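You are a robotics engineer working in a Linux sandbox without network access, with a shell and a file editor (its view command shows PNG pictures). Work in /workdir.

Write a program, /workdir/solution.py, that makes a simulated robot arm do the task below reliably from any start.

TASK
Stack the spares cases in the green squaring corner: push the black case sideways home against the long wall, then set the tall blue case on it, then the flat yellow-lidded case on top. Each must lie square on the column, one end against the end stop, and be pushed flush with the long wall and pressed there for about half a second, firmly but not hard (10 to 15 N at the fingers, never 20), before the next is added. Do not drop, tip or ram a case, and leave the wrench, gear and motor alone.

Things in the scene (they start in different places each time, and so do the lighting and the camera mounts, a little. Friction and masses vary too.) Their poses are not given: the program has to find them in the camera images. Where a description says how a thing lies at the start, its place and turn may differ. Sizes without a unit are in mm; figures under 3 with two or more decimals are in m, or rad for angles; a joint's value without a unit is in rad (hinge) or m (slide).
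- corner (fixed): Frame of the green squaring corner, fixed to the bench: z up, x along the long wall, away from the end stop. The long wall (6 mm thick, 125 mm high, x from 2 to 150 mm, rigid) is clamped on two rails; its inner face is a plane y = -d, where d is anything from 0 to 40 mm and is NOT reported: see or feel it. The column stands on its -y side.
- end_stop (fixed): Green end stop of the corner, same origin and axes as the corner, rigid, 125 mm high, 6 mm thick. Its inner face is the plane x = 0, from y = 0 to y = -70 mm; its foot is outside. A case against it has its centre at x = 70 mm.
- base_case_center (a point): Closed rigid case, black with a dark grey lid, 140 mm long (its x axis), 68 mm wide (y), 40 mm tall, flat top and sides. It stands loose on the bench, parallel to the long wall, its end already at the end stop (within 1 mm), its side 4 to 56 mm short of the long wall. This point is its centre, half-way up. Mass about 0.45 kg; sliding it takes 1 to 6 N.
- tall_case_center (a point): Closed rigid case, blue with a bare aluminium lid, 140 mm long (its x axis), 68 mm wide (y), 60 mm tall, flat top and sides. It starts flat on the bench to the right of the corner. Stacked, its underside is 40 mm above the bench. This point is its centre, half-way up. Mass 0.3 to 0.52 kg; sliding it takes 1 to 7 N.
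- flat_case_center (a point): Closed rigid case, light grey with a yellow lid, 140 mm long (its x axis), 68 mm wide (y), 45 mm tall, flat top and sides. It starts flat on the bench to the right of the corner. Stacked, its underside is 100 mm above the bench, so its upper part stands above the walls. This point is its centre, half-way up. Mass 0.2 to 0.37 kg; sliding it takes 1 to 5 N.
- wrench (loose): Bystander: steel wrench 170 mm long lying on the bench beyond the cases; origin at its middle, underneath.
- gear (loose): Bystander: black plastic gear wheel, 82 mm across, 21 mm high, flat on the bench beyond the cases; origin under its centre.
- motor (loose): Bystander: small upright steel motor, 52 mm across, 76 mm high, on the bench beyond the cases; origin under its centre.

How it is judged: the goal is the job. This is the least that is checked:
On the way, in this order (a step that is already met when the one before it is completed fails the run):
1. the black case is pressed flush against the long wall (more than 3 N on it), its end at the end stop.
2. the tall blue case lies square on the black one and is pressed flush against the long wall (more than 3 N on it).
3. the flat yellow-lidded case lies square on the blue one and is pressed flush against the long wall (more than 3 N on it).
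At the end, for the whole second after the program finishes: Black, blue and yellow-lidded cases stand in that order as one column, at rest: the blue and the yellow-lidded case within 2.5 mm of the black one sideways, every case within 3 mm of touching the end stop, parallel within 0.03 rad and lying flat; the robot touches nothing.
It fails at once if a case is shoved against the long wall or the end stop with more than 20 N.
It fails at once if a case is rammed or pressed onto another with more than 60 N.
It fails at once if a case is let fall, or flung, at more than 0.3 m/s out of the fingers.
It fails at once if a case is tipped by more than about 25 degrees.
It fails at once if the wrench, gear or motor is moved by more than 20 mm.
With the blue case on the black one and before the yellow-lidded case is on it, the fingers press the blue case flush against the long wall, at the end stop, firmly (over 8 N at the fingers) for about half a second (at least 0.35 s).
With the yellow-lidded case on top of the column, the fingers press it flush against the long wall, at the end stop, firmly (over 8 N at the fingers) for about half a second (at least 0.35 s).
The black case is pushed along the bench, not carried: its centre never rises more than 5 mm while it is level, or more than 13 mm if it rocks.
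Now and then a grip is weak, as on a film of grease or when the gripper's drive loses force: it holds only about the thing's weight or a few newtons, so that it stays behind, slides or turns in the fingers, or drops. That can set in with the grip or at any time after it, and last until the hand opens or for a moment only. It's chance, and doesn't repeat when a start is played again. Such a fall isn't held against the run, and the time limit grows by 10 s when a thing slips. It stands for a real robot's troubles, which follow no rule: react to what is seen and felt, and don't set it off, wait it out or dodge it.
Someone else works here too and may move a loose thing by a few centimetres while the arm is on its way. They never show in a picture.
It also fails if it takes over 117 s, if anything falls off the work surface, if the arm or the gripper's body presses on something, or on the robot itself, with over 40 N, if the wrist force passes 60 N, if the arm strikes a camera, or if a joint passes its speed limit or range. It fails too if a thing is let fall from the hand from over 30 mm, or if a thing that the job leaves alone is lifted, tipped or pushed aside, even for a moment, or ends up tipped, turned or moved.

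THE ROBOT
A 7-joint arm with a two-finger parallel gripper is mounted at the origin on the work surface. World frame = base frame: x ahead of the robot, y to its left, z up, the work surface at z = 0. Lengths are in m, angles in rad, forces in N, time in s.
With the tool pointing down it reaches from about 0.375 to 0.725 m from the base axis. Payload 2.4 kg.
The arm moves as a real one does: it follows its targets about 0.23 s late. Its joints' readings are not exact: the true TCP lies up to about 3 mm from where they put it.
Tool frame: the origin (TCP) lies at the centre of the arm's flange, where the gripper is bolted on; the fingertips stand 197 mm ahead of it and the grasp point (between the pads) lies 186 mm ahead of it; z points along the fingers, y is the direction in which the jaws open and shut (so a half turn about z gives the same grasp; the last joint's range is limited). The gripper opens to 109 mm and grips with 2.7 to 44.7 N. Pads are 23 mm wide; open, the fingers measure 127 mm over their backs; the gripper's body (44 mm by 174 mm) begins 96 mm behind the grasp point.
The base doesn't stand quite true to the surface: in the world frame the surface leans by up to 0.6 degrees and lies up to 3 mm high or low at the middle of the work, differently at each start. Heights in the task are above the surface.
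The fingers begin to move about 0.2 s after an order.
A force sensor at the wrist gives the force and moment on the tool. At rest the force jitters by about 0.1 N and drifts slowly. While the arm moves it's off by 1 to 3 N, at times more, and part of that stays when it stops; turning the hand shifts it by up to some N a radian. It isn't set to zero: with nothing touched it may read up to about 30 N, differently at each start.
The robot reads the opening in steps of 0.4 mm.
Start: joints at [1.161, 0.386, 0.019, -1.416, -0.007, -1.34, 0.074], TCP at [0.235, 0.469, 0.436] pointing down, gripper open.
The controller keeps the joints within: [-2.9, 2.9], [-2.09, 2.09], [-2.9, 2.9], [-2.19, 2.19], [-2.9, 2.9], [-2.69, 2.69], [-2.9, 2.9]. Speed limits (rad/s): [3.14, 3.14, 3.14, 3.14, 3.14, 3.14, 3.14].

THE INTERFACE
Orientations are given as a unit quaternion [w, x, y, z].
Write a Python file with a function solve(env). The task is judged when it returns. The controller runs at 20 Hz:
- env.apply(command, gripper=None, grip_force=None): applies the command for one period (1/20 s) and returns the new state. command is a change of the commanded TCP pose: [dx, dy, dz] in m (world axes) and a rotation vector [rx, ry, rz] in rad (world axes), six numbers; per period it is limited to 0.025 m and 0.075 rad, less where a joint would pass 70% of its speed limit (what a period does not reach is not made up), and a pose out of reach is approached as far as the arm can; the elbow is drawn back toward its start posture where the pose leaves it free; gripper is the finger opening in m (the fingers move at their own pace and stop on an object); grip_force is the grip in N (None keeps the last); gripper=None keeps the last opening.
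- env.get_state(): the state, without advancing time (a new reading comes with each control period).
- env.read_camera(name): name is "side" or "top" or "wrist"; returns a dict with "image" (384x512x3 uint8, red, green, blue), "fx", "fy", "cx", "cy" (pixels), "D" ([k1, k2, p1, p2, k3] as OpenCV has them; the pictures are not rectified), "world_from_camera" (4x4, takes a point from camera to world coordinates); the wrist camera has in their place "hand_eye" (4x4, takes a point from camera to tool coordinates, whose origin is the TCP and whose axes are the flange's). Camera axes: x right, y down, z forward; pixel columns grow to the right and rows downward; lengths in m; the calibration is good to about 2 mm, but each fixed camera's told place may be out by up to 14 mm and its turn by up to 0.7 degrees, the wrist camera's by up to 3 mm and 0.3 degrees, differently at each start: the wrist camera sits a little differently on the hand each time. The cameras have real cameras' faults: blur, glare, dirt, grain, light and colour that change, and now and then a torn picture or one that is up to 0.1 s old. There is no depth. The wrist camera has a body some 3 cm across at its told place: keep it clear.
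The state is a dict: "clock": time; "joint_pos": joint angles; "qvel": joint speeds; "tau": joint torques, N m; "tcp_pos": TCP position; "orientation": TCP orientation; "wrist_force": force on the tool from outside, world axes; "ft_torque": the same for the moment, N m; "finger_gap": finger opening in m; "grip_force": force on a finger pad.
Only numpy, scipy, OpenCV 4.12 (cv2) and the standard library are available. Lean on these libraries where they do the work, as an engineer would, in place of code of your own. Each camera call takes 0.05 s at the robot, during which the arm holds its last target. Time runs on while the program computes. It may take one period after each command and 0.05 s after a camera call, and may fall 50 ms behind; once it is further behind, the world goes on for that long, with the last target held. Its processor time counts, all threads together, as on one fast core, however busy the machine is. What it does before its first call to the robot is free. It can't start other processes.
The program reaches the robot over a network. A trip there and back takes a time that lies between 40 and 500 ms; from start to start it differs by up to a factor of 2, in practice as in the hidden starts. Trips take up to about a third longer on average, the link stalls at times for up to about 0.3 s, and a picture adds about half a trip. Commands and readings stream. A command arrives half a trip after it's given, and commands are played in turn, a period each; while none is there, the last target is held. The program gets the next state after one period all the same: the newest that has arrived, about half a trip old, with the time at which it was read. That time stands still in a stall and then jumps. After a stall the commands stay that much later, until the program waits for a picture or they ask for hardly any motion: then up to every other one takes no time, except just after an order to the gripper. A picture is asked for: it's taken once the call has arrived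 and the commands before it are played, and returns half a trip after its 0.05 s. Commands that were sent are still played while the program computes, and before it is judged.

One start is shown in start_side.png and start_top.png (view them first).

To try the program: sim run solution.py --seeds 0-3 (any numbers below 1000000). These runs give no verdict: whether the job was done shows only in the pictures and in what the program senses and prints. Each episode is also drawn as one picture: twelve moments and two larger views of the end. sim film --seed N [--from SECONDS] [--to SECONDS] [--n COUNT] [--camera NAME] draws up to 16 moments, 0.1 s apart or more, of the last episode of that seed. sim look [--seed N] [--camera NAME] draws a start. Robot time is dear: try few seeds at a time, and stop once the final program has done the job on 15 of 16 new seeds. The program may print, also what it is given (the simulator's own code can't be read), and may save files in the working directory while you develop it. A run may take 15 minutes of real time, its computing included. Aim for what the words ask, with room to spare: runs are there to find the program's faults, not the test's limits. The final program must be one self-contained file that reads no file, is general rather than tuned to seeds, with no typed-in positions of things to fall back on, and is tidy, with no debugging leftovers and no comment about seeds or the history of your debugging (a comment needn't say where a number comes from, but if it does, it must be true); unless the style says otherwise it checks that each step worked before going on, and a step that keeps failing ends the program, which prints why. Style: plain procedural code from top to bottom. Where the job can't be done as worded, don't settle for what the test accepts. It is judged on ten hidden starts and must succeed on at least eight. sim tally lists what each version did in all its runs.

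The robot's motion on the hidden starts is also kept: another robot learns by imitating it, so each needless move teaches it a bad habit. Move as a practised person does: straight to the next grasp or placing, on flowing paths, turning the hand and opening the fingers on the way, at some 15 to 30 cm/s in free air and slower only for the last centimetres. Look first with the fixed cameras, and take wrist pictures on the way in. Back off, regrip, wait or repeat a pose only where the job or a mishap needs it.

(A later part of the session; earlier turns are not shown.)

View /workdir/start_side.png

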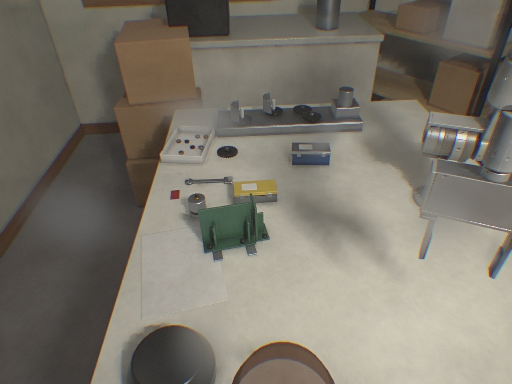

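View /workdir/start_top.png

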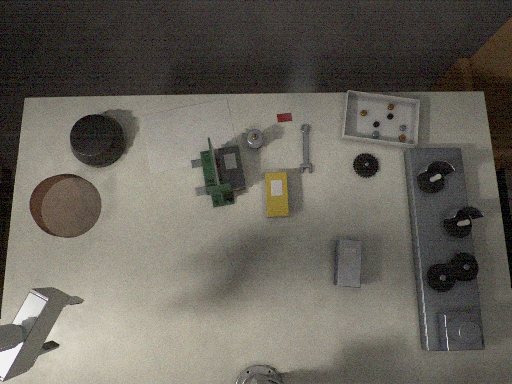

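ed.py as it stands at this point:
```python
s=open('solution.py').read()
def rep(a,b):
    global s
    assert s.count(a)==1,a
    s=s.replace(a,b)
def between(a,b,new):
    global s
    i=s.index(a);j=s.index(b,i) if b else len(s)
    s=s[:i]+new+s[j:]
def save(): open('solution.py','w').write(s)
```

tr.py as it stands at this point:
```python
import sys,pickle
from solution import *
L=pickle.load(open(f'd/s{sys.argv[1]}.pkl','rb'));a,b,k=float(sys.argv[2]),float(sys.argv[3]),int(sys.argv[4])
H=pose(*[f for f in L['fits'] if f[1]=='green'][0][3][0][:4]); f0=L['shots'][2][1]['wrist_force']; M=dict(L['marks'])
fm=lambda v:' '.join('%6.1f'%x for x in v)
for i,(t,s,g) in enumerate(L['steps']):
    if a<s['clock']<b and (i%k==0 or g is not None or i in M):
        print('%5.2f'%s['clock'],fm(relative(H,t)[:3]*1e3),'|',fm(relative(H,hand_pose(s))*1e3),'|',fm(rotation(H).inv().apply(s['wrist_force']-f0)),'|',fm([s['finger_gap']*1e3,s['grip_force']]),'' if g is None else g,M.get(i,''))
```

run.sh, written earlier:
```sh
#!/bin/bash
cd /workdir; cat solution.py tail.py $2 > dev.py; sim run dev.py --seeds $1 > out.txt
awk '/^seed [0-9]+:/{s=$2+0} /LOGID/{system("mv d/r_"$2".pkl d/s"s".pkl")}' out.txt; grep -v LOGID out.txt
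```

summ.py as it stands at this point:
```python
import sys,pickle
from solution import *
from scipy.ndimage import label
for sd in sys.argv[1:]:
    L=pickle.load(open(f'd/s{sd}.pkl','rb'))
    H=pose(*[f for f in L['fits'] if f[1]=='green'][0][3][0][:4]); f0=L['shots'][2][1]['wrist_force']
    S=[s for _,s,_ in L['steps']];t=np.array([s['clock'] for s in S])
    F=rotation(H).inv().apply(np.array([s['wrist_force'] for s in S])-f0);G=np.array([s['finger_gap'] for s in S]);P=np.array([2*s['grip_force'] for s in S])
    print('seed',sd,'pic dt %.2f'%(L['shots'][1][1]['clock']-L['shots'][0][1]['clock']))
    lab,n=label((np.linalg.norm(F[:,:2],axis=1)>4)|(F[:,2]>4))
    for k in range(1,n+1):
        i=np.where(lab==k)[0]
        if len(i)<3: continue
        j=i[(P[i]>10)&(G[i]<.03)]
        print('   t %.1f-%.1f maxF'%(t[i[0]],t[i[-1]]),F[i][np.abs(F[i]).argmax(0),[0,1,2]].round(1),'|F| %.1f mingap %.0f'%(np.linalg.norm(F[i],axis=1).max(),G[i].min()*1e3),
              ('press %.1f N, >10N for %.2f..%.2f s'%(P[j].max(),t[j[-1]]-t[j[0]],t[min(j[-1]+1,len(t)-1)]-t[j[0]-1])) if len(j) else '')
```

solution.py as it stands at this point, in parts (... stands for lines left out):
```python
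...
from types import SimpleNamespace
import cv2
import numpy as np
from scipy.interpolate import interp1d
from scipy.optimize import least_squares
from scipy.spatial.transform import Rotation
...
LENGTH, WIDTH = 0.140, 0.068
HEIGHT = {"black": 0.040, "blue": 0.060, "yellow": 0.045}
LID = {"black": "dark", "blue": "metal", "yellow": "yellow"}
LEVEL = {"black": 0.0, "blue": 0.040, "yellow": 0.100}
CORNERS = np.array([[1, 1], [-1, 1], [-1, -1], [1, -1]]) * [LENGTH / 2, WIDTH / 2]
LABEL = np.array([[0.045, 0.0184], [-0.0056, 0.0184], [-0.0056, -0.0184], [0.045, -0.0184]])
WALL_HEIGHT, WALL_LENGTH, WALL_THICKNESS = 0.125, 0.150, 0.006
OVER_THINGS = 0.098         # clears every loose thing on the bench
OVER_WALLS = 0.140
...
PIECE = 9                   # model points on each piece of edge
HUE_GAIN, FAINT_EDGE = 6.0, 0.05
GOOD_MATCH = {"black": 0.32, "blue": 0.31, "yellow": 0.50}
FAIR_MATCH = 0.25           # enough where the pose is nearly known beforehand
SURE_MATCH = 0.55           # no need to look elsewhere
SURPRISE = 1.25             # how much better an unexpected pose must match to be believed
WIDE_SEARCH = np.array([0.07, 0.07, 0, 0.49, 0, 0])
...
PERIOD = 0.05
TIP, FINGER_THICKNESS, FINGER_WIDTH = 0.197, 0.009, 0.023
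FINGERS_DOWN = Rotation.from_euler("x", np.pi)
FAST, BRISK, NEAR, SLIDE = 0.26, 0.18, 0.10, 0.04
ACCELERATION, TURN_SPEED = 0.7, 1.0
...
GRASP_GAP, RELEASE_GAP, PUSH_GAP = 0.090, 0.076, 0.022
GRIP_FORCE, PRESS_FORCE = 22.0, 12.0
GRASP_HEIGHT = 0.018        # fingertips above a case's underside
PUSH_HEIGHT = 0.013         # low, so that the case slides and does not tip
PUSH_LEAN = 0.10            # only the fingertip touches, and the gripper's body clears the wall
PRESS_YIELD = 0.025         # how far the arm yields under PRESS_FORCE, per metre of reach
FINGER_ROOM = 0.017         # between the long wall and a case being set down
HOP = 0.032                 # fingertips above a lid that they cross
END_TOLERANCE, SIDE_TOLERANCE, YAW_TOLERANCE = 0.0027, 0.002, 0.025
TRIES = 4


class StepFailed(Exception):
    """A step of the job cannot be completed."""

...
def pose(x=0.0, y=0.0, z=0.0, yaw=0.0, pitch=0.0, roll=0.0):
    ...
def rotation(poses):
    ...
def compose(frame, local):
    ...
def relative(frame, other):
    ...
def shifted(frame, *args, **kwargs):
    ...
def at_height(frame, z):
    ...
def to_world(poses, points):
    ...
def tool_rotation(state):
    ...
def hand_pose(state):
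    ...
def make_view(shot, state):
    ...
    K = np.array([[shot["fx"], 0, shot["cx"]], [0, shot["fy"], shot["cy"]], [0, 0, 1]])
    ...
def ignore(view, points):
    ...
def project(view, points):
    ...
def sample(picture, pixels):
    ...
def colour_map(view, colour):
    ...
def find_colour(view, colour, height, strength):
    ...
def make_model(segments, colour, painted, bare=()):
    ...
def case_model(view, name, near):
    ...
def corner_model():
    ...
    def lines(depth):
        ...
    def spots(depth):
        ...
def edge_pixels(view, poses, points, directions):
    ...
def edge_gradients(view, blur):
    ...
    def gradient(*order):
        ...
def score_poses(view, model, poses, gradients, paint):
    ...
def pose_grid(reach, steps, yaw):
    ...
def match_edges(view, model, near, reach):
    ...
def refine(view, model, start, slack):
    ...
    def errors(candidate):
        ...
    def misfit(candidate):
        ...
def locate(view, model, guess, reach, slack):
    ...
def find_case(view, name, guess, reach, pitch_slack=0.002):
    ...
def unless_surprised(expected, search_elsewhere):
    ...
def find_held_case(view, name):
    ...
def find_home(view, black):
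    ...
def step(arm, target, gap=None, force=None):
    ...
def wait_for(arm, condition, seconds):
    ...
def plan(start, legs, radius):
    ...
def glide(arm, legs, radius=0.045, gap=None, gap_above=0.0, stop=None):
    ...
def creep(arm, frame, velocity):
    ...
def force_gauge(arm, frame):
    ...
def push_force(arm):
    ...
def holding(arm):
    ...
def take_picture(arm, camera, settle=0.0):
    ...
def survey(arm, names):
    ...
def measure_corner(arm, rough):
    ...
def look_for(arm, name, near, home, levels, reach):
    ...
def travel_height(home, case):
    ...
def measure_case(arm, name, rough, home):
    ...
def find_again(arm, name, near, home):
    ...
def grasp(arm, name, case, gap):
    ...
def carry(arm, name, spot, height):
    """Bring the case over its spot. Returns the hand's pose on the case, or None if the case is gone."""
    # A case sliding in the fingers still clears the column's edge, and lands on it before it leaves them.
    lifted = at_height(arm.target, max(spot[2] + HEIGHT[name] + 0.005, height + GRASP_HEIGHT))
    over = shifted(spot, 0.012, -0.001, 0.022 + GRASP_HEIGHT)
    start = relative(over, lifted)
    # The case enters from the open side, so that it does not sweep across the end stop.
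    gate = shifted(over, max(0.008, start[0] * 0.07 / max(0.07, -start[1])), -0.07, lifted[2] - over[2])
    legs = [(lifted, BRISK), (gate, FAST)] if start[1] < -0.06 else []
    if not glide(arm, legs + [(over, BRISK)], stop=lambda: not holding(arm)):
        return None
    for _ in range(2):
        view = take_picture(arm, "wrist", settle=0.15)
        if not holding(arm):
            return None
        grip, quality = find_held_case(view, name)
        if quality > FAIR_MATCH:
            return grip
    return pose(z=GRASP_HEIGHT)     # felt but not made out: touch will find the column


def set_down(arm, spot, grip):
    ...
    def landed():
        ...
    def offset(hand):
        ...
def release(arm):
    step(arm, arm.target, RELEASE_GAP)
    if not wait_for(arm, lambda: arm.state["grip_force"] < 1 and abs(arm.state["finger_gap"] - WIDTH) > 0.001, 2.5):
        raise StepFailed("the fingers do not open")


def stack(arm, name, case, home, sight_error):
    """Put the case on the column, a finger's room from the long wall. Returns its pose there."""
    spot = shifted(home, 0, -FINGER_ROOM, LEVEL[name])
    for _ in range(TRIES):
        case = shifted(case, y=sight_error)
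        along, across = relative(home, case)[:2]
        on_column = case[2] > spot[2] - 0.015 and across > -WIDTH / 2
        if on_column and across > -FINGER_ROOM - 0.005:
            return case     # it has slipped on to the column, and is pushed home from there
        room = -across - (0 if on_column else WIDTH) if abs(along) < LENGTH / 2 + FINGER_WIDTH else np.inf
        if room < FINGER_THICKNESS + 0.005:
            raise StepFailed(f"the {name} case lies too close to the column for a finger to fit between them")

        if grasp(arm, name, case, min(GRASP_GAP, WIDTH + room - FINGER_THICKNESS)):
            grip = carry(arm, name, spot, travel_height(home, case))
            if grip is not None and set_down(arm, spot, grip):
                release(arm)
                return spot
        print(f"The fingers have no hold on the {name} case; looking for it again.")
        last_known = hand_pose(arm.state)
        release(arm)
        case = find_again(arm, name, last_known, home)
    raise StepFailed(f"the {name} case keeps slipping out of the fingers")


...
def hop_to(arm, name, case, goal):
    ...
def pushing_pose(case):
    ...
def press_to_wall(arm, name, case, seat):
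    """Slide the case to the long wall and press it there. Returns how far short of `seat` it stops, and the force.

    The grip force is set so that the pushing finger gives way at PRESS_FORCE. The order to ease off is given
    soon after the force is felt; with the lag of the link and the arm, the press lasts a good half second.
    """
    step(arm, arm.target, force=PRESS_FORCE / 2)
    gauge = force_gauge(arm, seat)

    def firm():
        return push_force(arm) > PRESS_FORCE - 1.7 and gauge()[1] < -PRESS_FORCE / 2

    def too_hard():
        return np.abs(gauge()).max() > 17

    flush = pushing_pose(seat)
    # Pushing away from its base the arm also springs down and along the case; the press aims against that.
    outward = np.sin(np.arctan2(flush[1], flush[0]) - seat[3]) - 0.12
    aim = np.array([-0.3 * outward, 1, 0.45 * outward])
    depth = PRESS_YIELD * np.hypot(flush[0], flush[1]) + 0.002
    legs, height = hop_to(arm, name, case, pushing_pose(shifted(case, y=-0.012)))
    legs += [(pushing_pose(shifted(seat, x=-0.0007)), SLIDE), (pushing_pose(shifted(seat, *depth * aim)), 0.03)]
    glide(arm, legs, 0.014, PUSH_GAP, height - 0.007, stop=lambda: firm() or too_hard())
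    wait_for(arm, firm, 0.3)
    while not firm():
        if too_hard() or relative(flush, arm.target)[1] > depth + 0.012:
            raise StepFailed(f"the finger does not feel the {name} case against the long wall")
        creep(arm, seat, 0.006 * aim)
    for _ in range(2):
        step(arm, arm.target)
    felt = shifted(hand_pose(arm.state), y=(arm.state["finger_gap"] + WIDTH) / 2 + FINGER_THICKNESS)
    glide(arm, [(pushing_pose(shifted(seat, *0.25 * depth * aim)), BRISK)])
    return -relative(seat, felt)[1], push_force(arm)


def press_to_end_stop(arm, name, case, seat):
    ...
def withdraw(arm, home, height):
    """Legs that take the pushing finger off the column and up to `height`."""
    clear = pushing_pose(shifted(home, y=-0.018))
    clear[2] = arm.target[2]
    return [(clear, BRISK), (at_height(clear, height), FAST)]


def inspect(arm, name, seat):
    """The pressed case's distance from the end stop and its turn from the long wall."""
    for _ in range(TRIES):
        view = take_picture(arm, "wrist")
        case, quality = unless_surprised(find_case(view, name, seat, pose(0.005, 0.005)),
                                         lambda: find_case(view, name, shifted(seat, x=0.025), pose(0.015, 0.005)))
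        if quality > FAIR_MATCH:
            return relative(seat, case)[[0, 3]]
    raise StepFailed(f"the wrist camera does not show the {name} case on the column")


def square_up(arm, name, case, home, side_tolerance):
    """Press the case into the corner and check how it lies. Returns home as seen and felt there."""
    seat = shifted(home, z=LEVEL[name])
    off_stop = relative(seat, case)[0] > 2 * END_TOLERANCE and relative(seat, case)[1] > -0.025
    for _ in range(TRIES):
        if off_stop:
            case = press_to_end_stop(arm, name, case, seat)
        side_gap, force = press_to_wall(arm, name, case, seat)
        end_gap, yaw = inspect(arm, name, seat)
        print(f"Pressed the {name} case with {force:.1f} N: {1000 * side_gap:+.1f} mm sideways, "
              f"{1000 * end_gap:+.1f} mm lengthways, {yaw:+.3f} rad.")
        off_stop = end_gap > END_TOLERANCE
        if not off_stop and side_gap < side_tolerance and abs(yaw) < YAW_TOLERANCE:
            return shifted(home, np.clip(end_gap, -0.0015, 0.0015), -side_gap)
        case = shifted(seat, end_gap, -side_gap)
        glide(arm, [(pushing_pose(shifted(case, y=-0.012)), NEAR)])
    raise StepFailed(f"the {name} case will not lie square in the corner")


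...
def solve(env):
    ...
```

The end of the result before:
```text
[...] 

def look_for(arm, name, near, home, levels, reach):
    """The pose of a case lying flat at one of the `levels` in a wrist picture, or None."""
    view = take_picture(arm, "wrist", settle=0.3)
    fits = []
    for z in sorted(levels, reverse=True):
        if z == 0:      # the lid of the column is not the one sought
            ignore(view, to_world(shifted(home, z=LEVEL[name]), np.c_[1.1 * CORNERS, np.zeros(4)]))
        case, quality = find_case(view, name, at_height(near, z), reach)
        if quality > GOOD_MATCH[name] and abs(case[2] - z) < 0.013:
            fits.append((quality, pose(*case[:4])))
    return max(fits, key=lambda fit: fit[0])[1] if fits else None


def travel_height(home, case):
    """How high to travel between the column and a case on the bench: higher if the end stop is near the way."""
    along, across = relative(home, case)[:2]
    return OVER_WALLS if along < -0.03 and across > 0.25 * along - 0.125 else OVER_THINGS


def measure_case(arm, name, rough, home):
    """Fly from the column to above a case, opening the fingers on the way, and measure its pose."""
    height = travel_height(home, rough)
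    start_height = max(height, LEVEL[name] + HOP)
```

```bash
cd /workdir; python3 - <<'E'
from ed import *
rep('''    for _ in range(2):
        step(arm, arm.target)
    felt''',"    felt")
rep("    soon after the force is felt;","    as soon as the force is felt;")
rep('''        raise StepFailed("the fingers do not open")
''','''        raise StepFailed("the fingers do not open")
    arm.forces = arm.forces[-1:]    # earlier readings still carry the load
''')
rep('''        room = -across - (0 if on_column else WIDTH) if abs(along) < LENGTH / 2 + FINGER_WIDTH else np.inf
''','''        room = np.inf       # for the finger on the column's side
        if abs(along) < LENGTH / 2 + FINGER_WIDTH:
            room = -across if on_column else -across - WIDTH
''')
save()
E
cat > hold.py <<'E'

_i2=inspect
def inspect(arm,*a):
    for _ in range(14): step(arm,arm.target)
    return _i2(arm,*a)
E
./run.sh 19 hold.py; python3 summ.py 19; sim run solution.py --seeds 100-107
```

```text
seed 19: ran (46.59 s, 1.48 s of it while the program computed)
  peaks (forces smoothed over 0.04 s; joint_speed as a share of its limit): {'wrist_N': 16.58, 'joint_speed': 0.18}
  printed:
    Pressed the black case with 11.7 N: +2.6 mm sideways, -0.2 mm lengthways, +0.001 rad.
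    Pressed the blue case with 11.8 N: +0.3 mm sideways, -2.1 mm lengthways, -0.007 rad.
    Pressed the yellow case with 11.8 N: +0.7 mm sideways, -0.3 mm lengthways, -0.002 rad.
    The three cases are stacked in the corner.
seed 19 drawn, picture: /workdir/pics/film_31_19.png
1 run
seed 19 pic dt 0.45
   t 7.0-9.6 maxF [ -4.8 -13.3  10.9] |F| 17.4 mingap 13 press 12.6 N, >10N for 0.86..0.98 s
   t 14.5-14.8 maxF [-0.3  0.5 10.2] |F| 10.2 mingap 68 
   t 20.7-21.5 maxF [ 2.9 -1.8 10.3] |F| 10.5 mingap 68 
   t 24.8-27.1 maxF [ -3.9 -12.9   9.5] |F| 15.9 mingap 16 press 12.6 N, >10N for 0.81..0.89 s
   t 32.3-32.7 maxF [-0.5  1.  11.7] |F| 11.7 mingap 68 
   t 38.1-38.9 maxF [ 3.4 -1.4  9.7] |F| 9.9 mingap 68 
   t 39.0-39.3 maxF [6.9 1.4 3.2] |F| 7.7 mingap 68 
   t 42.3-44.6 maxF [ -3.7 -12.6   8.3] |F| 15.2 mingap 16 press 12.5 N, >10N for 0.75..0.86 s
seed 100: ran (43.02 s, 1.61 s of it while the program computed)
  peaks (forces smoothed over 0.04 s; joint_speed as a share of its limit): {'wrist_N': 14.42, 'joint_speed': 0.32}
  printed:
    Pressed the black case with 12.1 N: +1.1 mm sideways, +2.2 mm lengthways, +0.007 rad.
    Pressed the blue case with 11.9 N: -0.0 mm sideways, -0.4 mm lengthways, +0.018 rad.
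    Pressed the yellow case with 11.9 N: -0.1 mm sideways, +0.9 mm lengthways, +0.004 rad.
    The three cases are stacked in the corner.
seed 101: ran (41.33 s, 1.38 s of it while the program computed)
  peaks (forces smoothed over 0.04 s; joint_speed as a share of its limit): {'wrist_N': 33.62, 'joint_speed': 0.24}
  printed:
    Pressed the black case with 12.6 N: +0.8 mm sideways, -0.5 mm lengthways, -0.001 rad.
    Pressed the blue case with 12.3 N: -0.2 mm sideways, -2.0 mm lengthways, +0.003 rad.
    Stopped: the fingers do not open.
seed 102: ran (39.23 s, 1.67 s of it while the program computed)
  peaks (forces smoothed over 0.04 s; joint_speed as a share of its limit): {'wrist_N': 16.1, 'joint_speed': 0.27}; upsets: ['tall_case was moved 26 mm at 9.7 s']
  printed:
    Pressed the black case with 12.3 N: +1.4 mm sideways, +0.2 mm lengthways, +0.002 rad.
    Pressed the blue case with 12.0 N: +0.3 mm sideways, -1.3 mm lengthways, -0.003 rad.
    Pressed the yellow case with 12.0 N: +0.6 mm sideways, +1.1 mm lengthways, +0.002 rad.
    The three cases are stacked in the corner.
seed 103: ran (43.73 s, 1.72 s of it while the program computed)
  peaks (forces smoothed over 0.04 s; joint_speed as a share of its limit): {'wrist_N': 13.77, 'joint_speed': 0.19}; upsets: ['tall_case was moved 18 mm at 10.8 s']
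  printed:
    Pressed the black case with 12.3 N: -0.5 mm sideways, +2.0 mm lengthways, +0.005 rad.
    Pressed the blue case with 12.0 N: +0.0 mm sideways, -0.4 mm lengthways, -0.007 rad.
    Pressed the yellow case with 11.9 N: +0.0 mm sideways, +0.9 mm lengthways, +0.004 rad.
    The three cases are stacked in the corner.
seed 104: ran (38.98 s, 1.6 s of it while the program computed)
  peaks (forces smoothed over 0.04 s; joint_speed as a share of its limit): {'wrist_N': 14.17, 'joint_speed': 0.23}
  printed:
    Pressed the black case with 12.0 N: +2.1 mm sideways, -0.3 mm lengthways, +0.000 rad.
    Pressed the blue case with 11.9 N: +0.2 mm sideways, -0.1 mm lengthways, +0.018 rad.
    Pressed the yellow case with 12.0 N: +0.4 mm sideways, +1.8 mm lengthways, +0.002 rad.
    The three cases are stacked in the corner.
seed 105: ran (41.41 s, 1.73 s of it while the program computed)
  peaks (forces smoothed over 0.04 s; joint_speed as a share of its limit): {'wrist_N': 15.57, 'joint_speed': 0.2}; upsets: ['tall_case was moved 29 mm at 5.6 s']
  printed:
    Pressed the black case with 12.7 N: -1.1 mm sideways, +0.0 mm lengthways, -0.003 rad.
    Pressed the blue case with 12.2 N: -0.0 mm sideways, -1.7 mm lengthways, +0.001 rad.
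    Pressed the yellow case with 12.2 N: -0.1 mm sideways, +0.3 mm lengthways, -0.001 rad.
    The three cases are stacked in the corner.
seed 106: ran (44.89 s, 1.58 s of it while the program computed)
  peaks (forces smoothed over 0.04 s; joint_speed as a share of its limit): {'wrist_N': 15.51, 'joint_speed': 0.19}
  printed:
    Pressed the black case with 12.2 N: +1.8 mm sideways, +0.5 mm lengthways, -0.005 rad.
    Pressed the blue case with 12.3 N: +0.3 mm sideways, +0.8 mm lengthways, -0.000 rad.
    Pressed the yellow case with 12.1 N: +0.6 mm sideways, +0.9 mm lengthways, -0.002 rad.
    The three cases are stacked in the corner.
seed 107: ran (42.88 s, 1.64 s of it while the program computed)
  peaks (forces smoothed over 0.04 s; joint_speed as a share of its limit): {'wrist_N': 14.61, 'joint_speed': 0.23}
  printed:
    Pressed the black case with 12.0 N: +1.6 mm sideways, -0.0 mm lengthways, +0.004 rad.
    Pressed the blue case with 12.5 N: -0.1 mm sideways, +0.1 mm lengthways, -0.002 rad.
    Pressed the yellow case with 11.8 N: -0.3 mm sideways, +0.5 mm lengthways, +0.005 rad.
    The three cases are stacked in the corner.
seed 100 drawn, picture: /workdir/pics/film_39_100.png
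seed 101 drawn, picture: /workdir/pics/film_39_101.png
seed 102 drawn, picture: /workdir/pics/film_39_102.png
seed 103 drawn, picture: /workdir/pics/film_39_103.png
seed 104 drawn, picture: /workdir/pics/film_39_104.png
seed 105 drawn, picture: /workdir/pics/film_39_105.png
seed 106 drawn, picture: /workdir/pics/film_39_106.png
seed 107 drawn, picture: /workdir/pics/film_39_107.png
8 run
```

```bash
cd /workdir; sim film --seed 101 --from 29 --to 41 --n 16 --camera wrist | tee o.txt; cp $(awk '{print $2}' o.txt) m.png;  sim film --seed 101 --from 30 --to 40 --n 6 --camera side | tee o.txt; cp $(awk '{print $2}' o.txt) m2.png
```

View /workdir/m.png

```text
picture: /workdir/pics/part_1_101.png
picture: /workdir/pics/part_2_101.png
```

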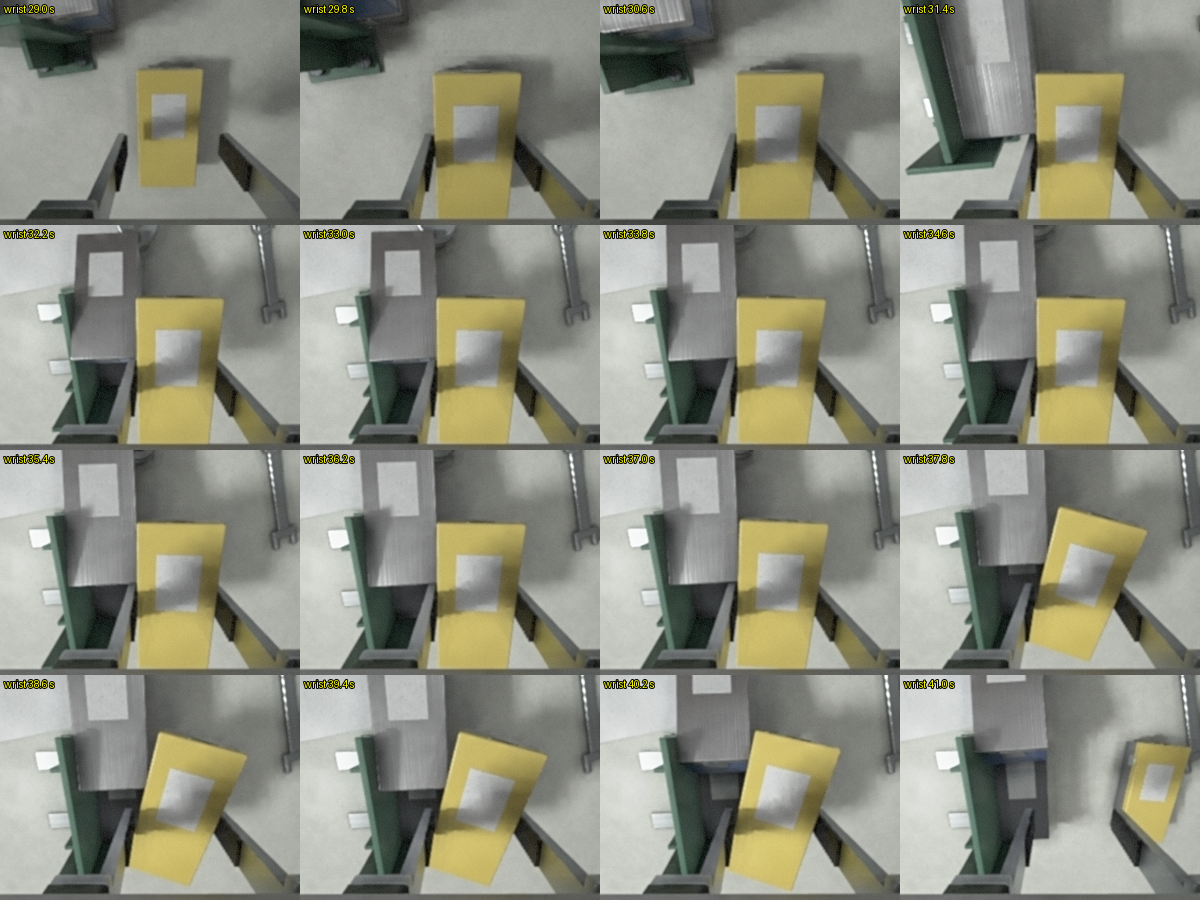

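```bash
cd /workdir; python3 - <<'E'
from ed import *
rep("    legs = [(lifted, BRISK), (gate, FAST)] if start[1] < -0.06 else []\n","    from_column = arm.target[2] > spot[2] and np.hypot(start[0], start[1]) < WIDTH / 2\n    legs = [] if from_column else [(lifted, BRISK), (gate, FAST)]\n")
rep("shifted(seat, *0.25 * depth * aim)), BRISK)","shifted(seat, *depth * aim * [0.6, 0.3, 0.6])), NEAR)")
rep("0.0027, 0.002, 0.025","0.0025, 0.002, 0.025")
between("def inspect","def square_up",'''def inspect(arm, name, seat):
    """The pressed case's distance from the end stop and its turn; a fault is confirmed by a second picture."""
    for attempt in range(TRIES):
        view = take_picture(arm, "wrist")
        case, quality = unless_surprised(find_case(view, name, seat, pose(0.005, 0.005)),
                                         lambda: find_case(view, name, shifted(seat, x=0.025), pose(0.015, 0.005)))
        end_gap, _, _, yaw, _, _ = relative(seat, case)
        if quality > FAIR_MATCH and (attempt > 0 or (end_gap < END_TOLERANCE and abs(yaw) < YAW_TOLERANCE)):
            return end_gap, yaw
    raise StepFailed(f"the wrist camera does not show the {name} case on the column")


''')
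save()
E
./run.sh 100-101 hold.py; python3 summ.py 100 101; python3 tr.py 100 5.5 10 3; python3 - <<'E'
import pickle
from solution import *
O=[]
for sd in (100,101):
    L=pickle.load(open(f'd/s{sd}.pkl','rb'))
    S=[sh for sh,st in L['shots'][3:] if st['finger_gap']<.03]
    O.append(np.hstack([cv2.resize(s['image'][70:150,100:270,::-1],None,fx=4,fy=4,interpolation=cv2.INTER_CUBIC) for s in S[:3]]))
cv2.imwrite('m.png',np.vstack(O))
E
```

View /workdir/m.png

```text
seed 100: ran (44.75 s, 1.51 s of it while the program computed)
  peaks (forces smoothed over 0.04 s; joint_speed as a share of its limit): {'wrist_N': 13.88, 'joint_speed': 0.32}
  printed:
    Pressed the black case with 12.1 N: +1.2 mm sideways, +1.4 mm lengthways, +0.002 rad.
    Pressed the blue case with 11.9 N: -0.1 mm sideways, -1.1 mm lengthways, +0.010 rad.
    Pressed the yellow case with 11.9 N: -0.1 mm sideways, +0.5 mm lengthways, +0.003 rad.
    The three cases are stacked in the corner.
seed 101: ran (44.58 s, 1.42 s of it while the program computed)
  peaks (forces smoothed over 0.04 s; joint_speed as a share of its limit): {'wrist_N': 14.99, 'joint_speed': 0.26}
  printed:
    Pressed the black case with 12.6 N: +0.9 mm sideways, -0.4 mm lengthways, -0.005 rad.
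    Pressed the blue case with 12.3 N: -0.2 mm sideways, -1.0 mm lengthways, -0.002 rad.
    Pressed the yellow case with 12.4 N: -0.5 mm sideways, -0.8 mm lengthways, -0.004 rad.
    The three cases are stacked in the corner.
seed 100 drawn, picture: /workdir/pics/film_41_100.png
seed 101 drawn, picture: /workdir/pics/film_41_101.png
2 run
seed 100 pic dt 0.43
   t 7.3-9.8 maxF [ -3.5 -12.7   6.1] |F| 14.4 mingap 13 press 12.4 N, >10N for 0.76..0.87 s
   t 14.2-14.4 maxF [ 1.3 -0.4  5.8] |F| 5.9 mingap 68 
   t 19.1-19.6 maxF [ 1.8 -1.3  8.7] |F| 8.8 mingap 68 
   t 19.7-20.0 maxF [8.1 1.2 1.7] |F| 8.2 mingap 68 
   t 23.3-25.7 maxF [ -2.7 -12.2   5.1] |F| 12.4 mingap 17 press 12.0 N, >10N for 0.75..0.83 s
   t 30.7-30.9 maxF [ 1.5 -0.4  5.6] |F| 5.8 mingap 68 
   t 35.9-36.3 maxF [0.8 0.5 8.6] |F| 8.6 mingap 68 
   t 36.5-37.0 maxF [7.3 1.7 1.6] |F| 7.5 mingap 68 
   t 40.4-42.8 maxF [ -2.8 -12.5   4. ] |F| 12.6 mingap 17 press 12.1 N, >10N for 0.70..0.79 s
seed 101 pic dt 0.31
   t 7.0-9.5 maxF [ -1.3 -13.    8.1] |F| 15.3 mingap 18 press 12.7 N, >10N for 0.58..0.67 s
   t 14.3-14.6 maxF [ 0.7 -0.9 10.7] |F| 10.7 mingap 68 
   t 18.9-20.8 maxF [ 6.6 -0.7 -2.9] |F| 7.0 mingap 68 
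   t 24.9-27.1 maxF [ -0.3 -13.1   3.6] |F| 13.4 mingap 20 press 12.3 N, >10N for 0.62..0.73 s
   t 31.7-31.9 maxF [-0.2 -0.1  5.6] |F| 5.6 mingap 68 
   t 35.8-37.5 maxF [ 5.7 -0.6 12.7] |F| 13.0 mingap 68 
   t 40.5-42.6 maxF [ -0.3 -12.9   4.6] |F| 13.7 mingap 21 press 12.4 N, >10N for 0.49..0.59 s
 5.62    1.2  -83.1   44.9 |  -10.4  -84.2  114.2   12.7   -0.4   56.4 |   -0.0   -0.2    0.5 |   22.1    0.0  
 5.77    1.2  -83.0   29.9 |   -4.3  -84.4   92.1    9.1   -0.9   78.7 |    0.1   -0.1   -0.5 |   22.1    0.0  
 5.92    1.0  -79.9   17.8 |    0.6  -86.8   73.0    2.0   -2.1   91.4 |    1.3    0.0   -0.2 |   22.1    0.0  
 6.02    0.5  -72.7   13.4 |    1.2  -85.4   61.2    1.9   -1.8   97.1 |    0.6   -0.0    0.8 |   22.1    0.0  
 6.22    0.1  -66.4   13.0 |    1.4  -83.7   39.8    3.0   -1.3  100.5 |    0.3    0.5    0.4 |   22.1    0.0  
 6.37   -0.3  -60.7   13.0 |    1.2  -81.5   26.3    3.4   -1.0  100.8 |    0.5   -0.3    0.1 |   22.1    0.0  
 6.44   -0.6  -55.3   13.3 |    1.3  -79.7   21.5    2.1   -1.0  100.9 |    0.0    0.2   -0.3 |   22.1    0.0  
 6.66   -0.9  -50.2   13.7 |   -0.4  -72.0   14.6    0.4    0.9   99.9 |    0.8    0.3    0.1 |   22.1    0.0  
 6.83   -1.2  -45.6   14.2 |   -0.0  -66.4   13.9    3.5   -1.4   97.6 |    0.2   -1.3    0.4 |   22.1    0.4  
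 6.97   -1.4  -41.1   14.8 |   -0.6  -58.6   13.9   -3.8   -0.5  101.9 |    0.5   -0.4    0.0 |   22.1    0.3  
 7.11   -1.6  -37.4   15.4 |   -0.4  -55.1   14.1    3.4   -2.2   98.1 |    0.2   -1.6   -0.6 |   22.1    0.3  
 7.27   -1.7  -36.8   15.5 |   -0.3  -55.0   14.2   -1.5   -0.9   92.0 |   -0.3   -5.4   -1.7 |   22.1    2.7  
 7.40   -1.7  -36.8   15.5 |   -0.4  -54.9   14.3   -3.1    0.4   86.5 |   -1.6   -9.6   -1.7 |   21.7    4.8  
 7.57   -1.6  -37.5   15.4 |   -0.4  -54.4   14.5   -5.3    1.9   81.4 |   -1.3  -12.0   -1.3 |   21.0    6.0  
 7.69   -1.2  -44.6   14.8 |   -0.4  -52.7   14.6   -5.8    1.9   81.4 |   -1.4  -11.9   -2.0 |   17.5    5.9  
 7.88   -1.0  -48.8   14.5 |   -0.4  -51.1   14.7   -4.8    1.2   81.1 |   -1.1  -12.7   -0.0 |   14.4    6.0  
 8.03   -1.0  -48.8   14.5 |   -0.4  -50.6   14.7   -3.5    1.3   81.1 |   -1.8  -12.2    3.3 |   13.6    6.1  
 8.17   -1.0  -48.8   14.5 |    0.0  -53.1   14.4   -2.8    2.5   81.8 |   -3.5  -12.5    6.1 |   18.2    6.2  
 8.32   -1.0  -48.8   14.5 |    0.6  -54.8   14.2   -3.0    1.0   86.6 |   -2.4   -8.8    5.0 |   21.7    4.4  
 8.47   -1.0  -48.8   14.5 |    0.6  -54.9   14.1   -2.0    0.3   89.0 |   -2.1   -7.5    4.5 |   21.7    3.8  
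 8.61   -1.0  -48.8   14.5 |    0.6  -54.9   14.1   -0.7   -0.1   89.7 |   -2.1   -7.1    4.5 |   21.7    3.7  
 9.23   -1.0  -49.0   14.5 |    0.6  -55.0   14.1   -0.5   -0.2   90.0 |   -1.8   -7.0    4.4 |   21.7    3.6  pic
 9.29   -0.8  -51.1   14.5 |    0.6  -54.9   14.1   -0.5   -0.2   90.0 |   -1.8   -7.0    4.4 |   21.7    3.6  
 9.48    0.5  -63.5   18.0 |    0.6  -54.9   14.1   -0.5   -0.2   90.0 |   -2.1   -7.1    4.4 |   21.7    3.6  
 9.62    1.4  -72.3   42.4 |    0.6  -54.9   14.1   -0.4   -0.2   90.1 |   -2.1   -7.0    4.5 |   21.7    3.6  
 9.77    1.4  -76.9   74.1 |    0.6  -55.0   14.1   -0.9   -0.4   92.8 |   -1.7   -4.3    2.7 |   22.1    2.3  
 9.93    1.4  -88.3   91.3 |   -0.7  -55.4   17.1   -0.8    2.1  101.2 |   -1.3    1.3   -0.5 |   22.1    0.0 0.09 
 9.97    1.3  -97.0   97.1 |   -1.1  -58.3   21.2   -0.0    2.5   96.4 |   -0.9    0.8   -0.6 |   22.1    0.0
```

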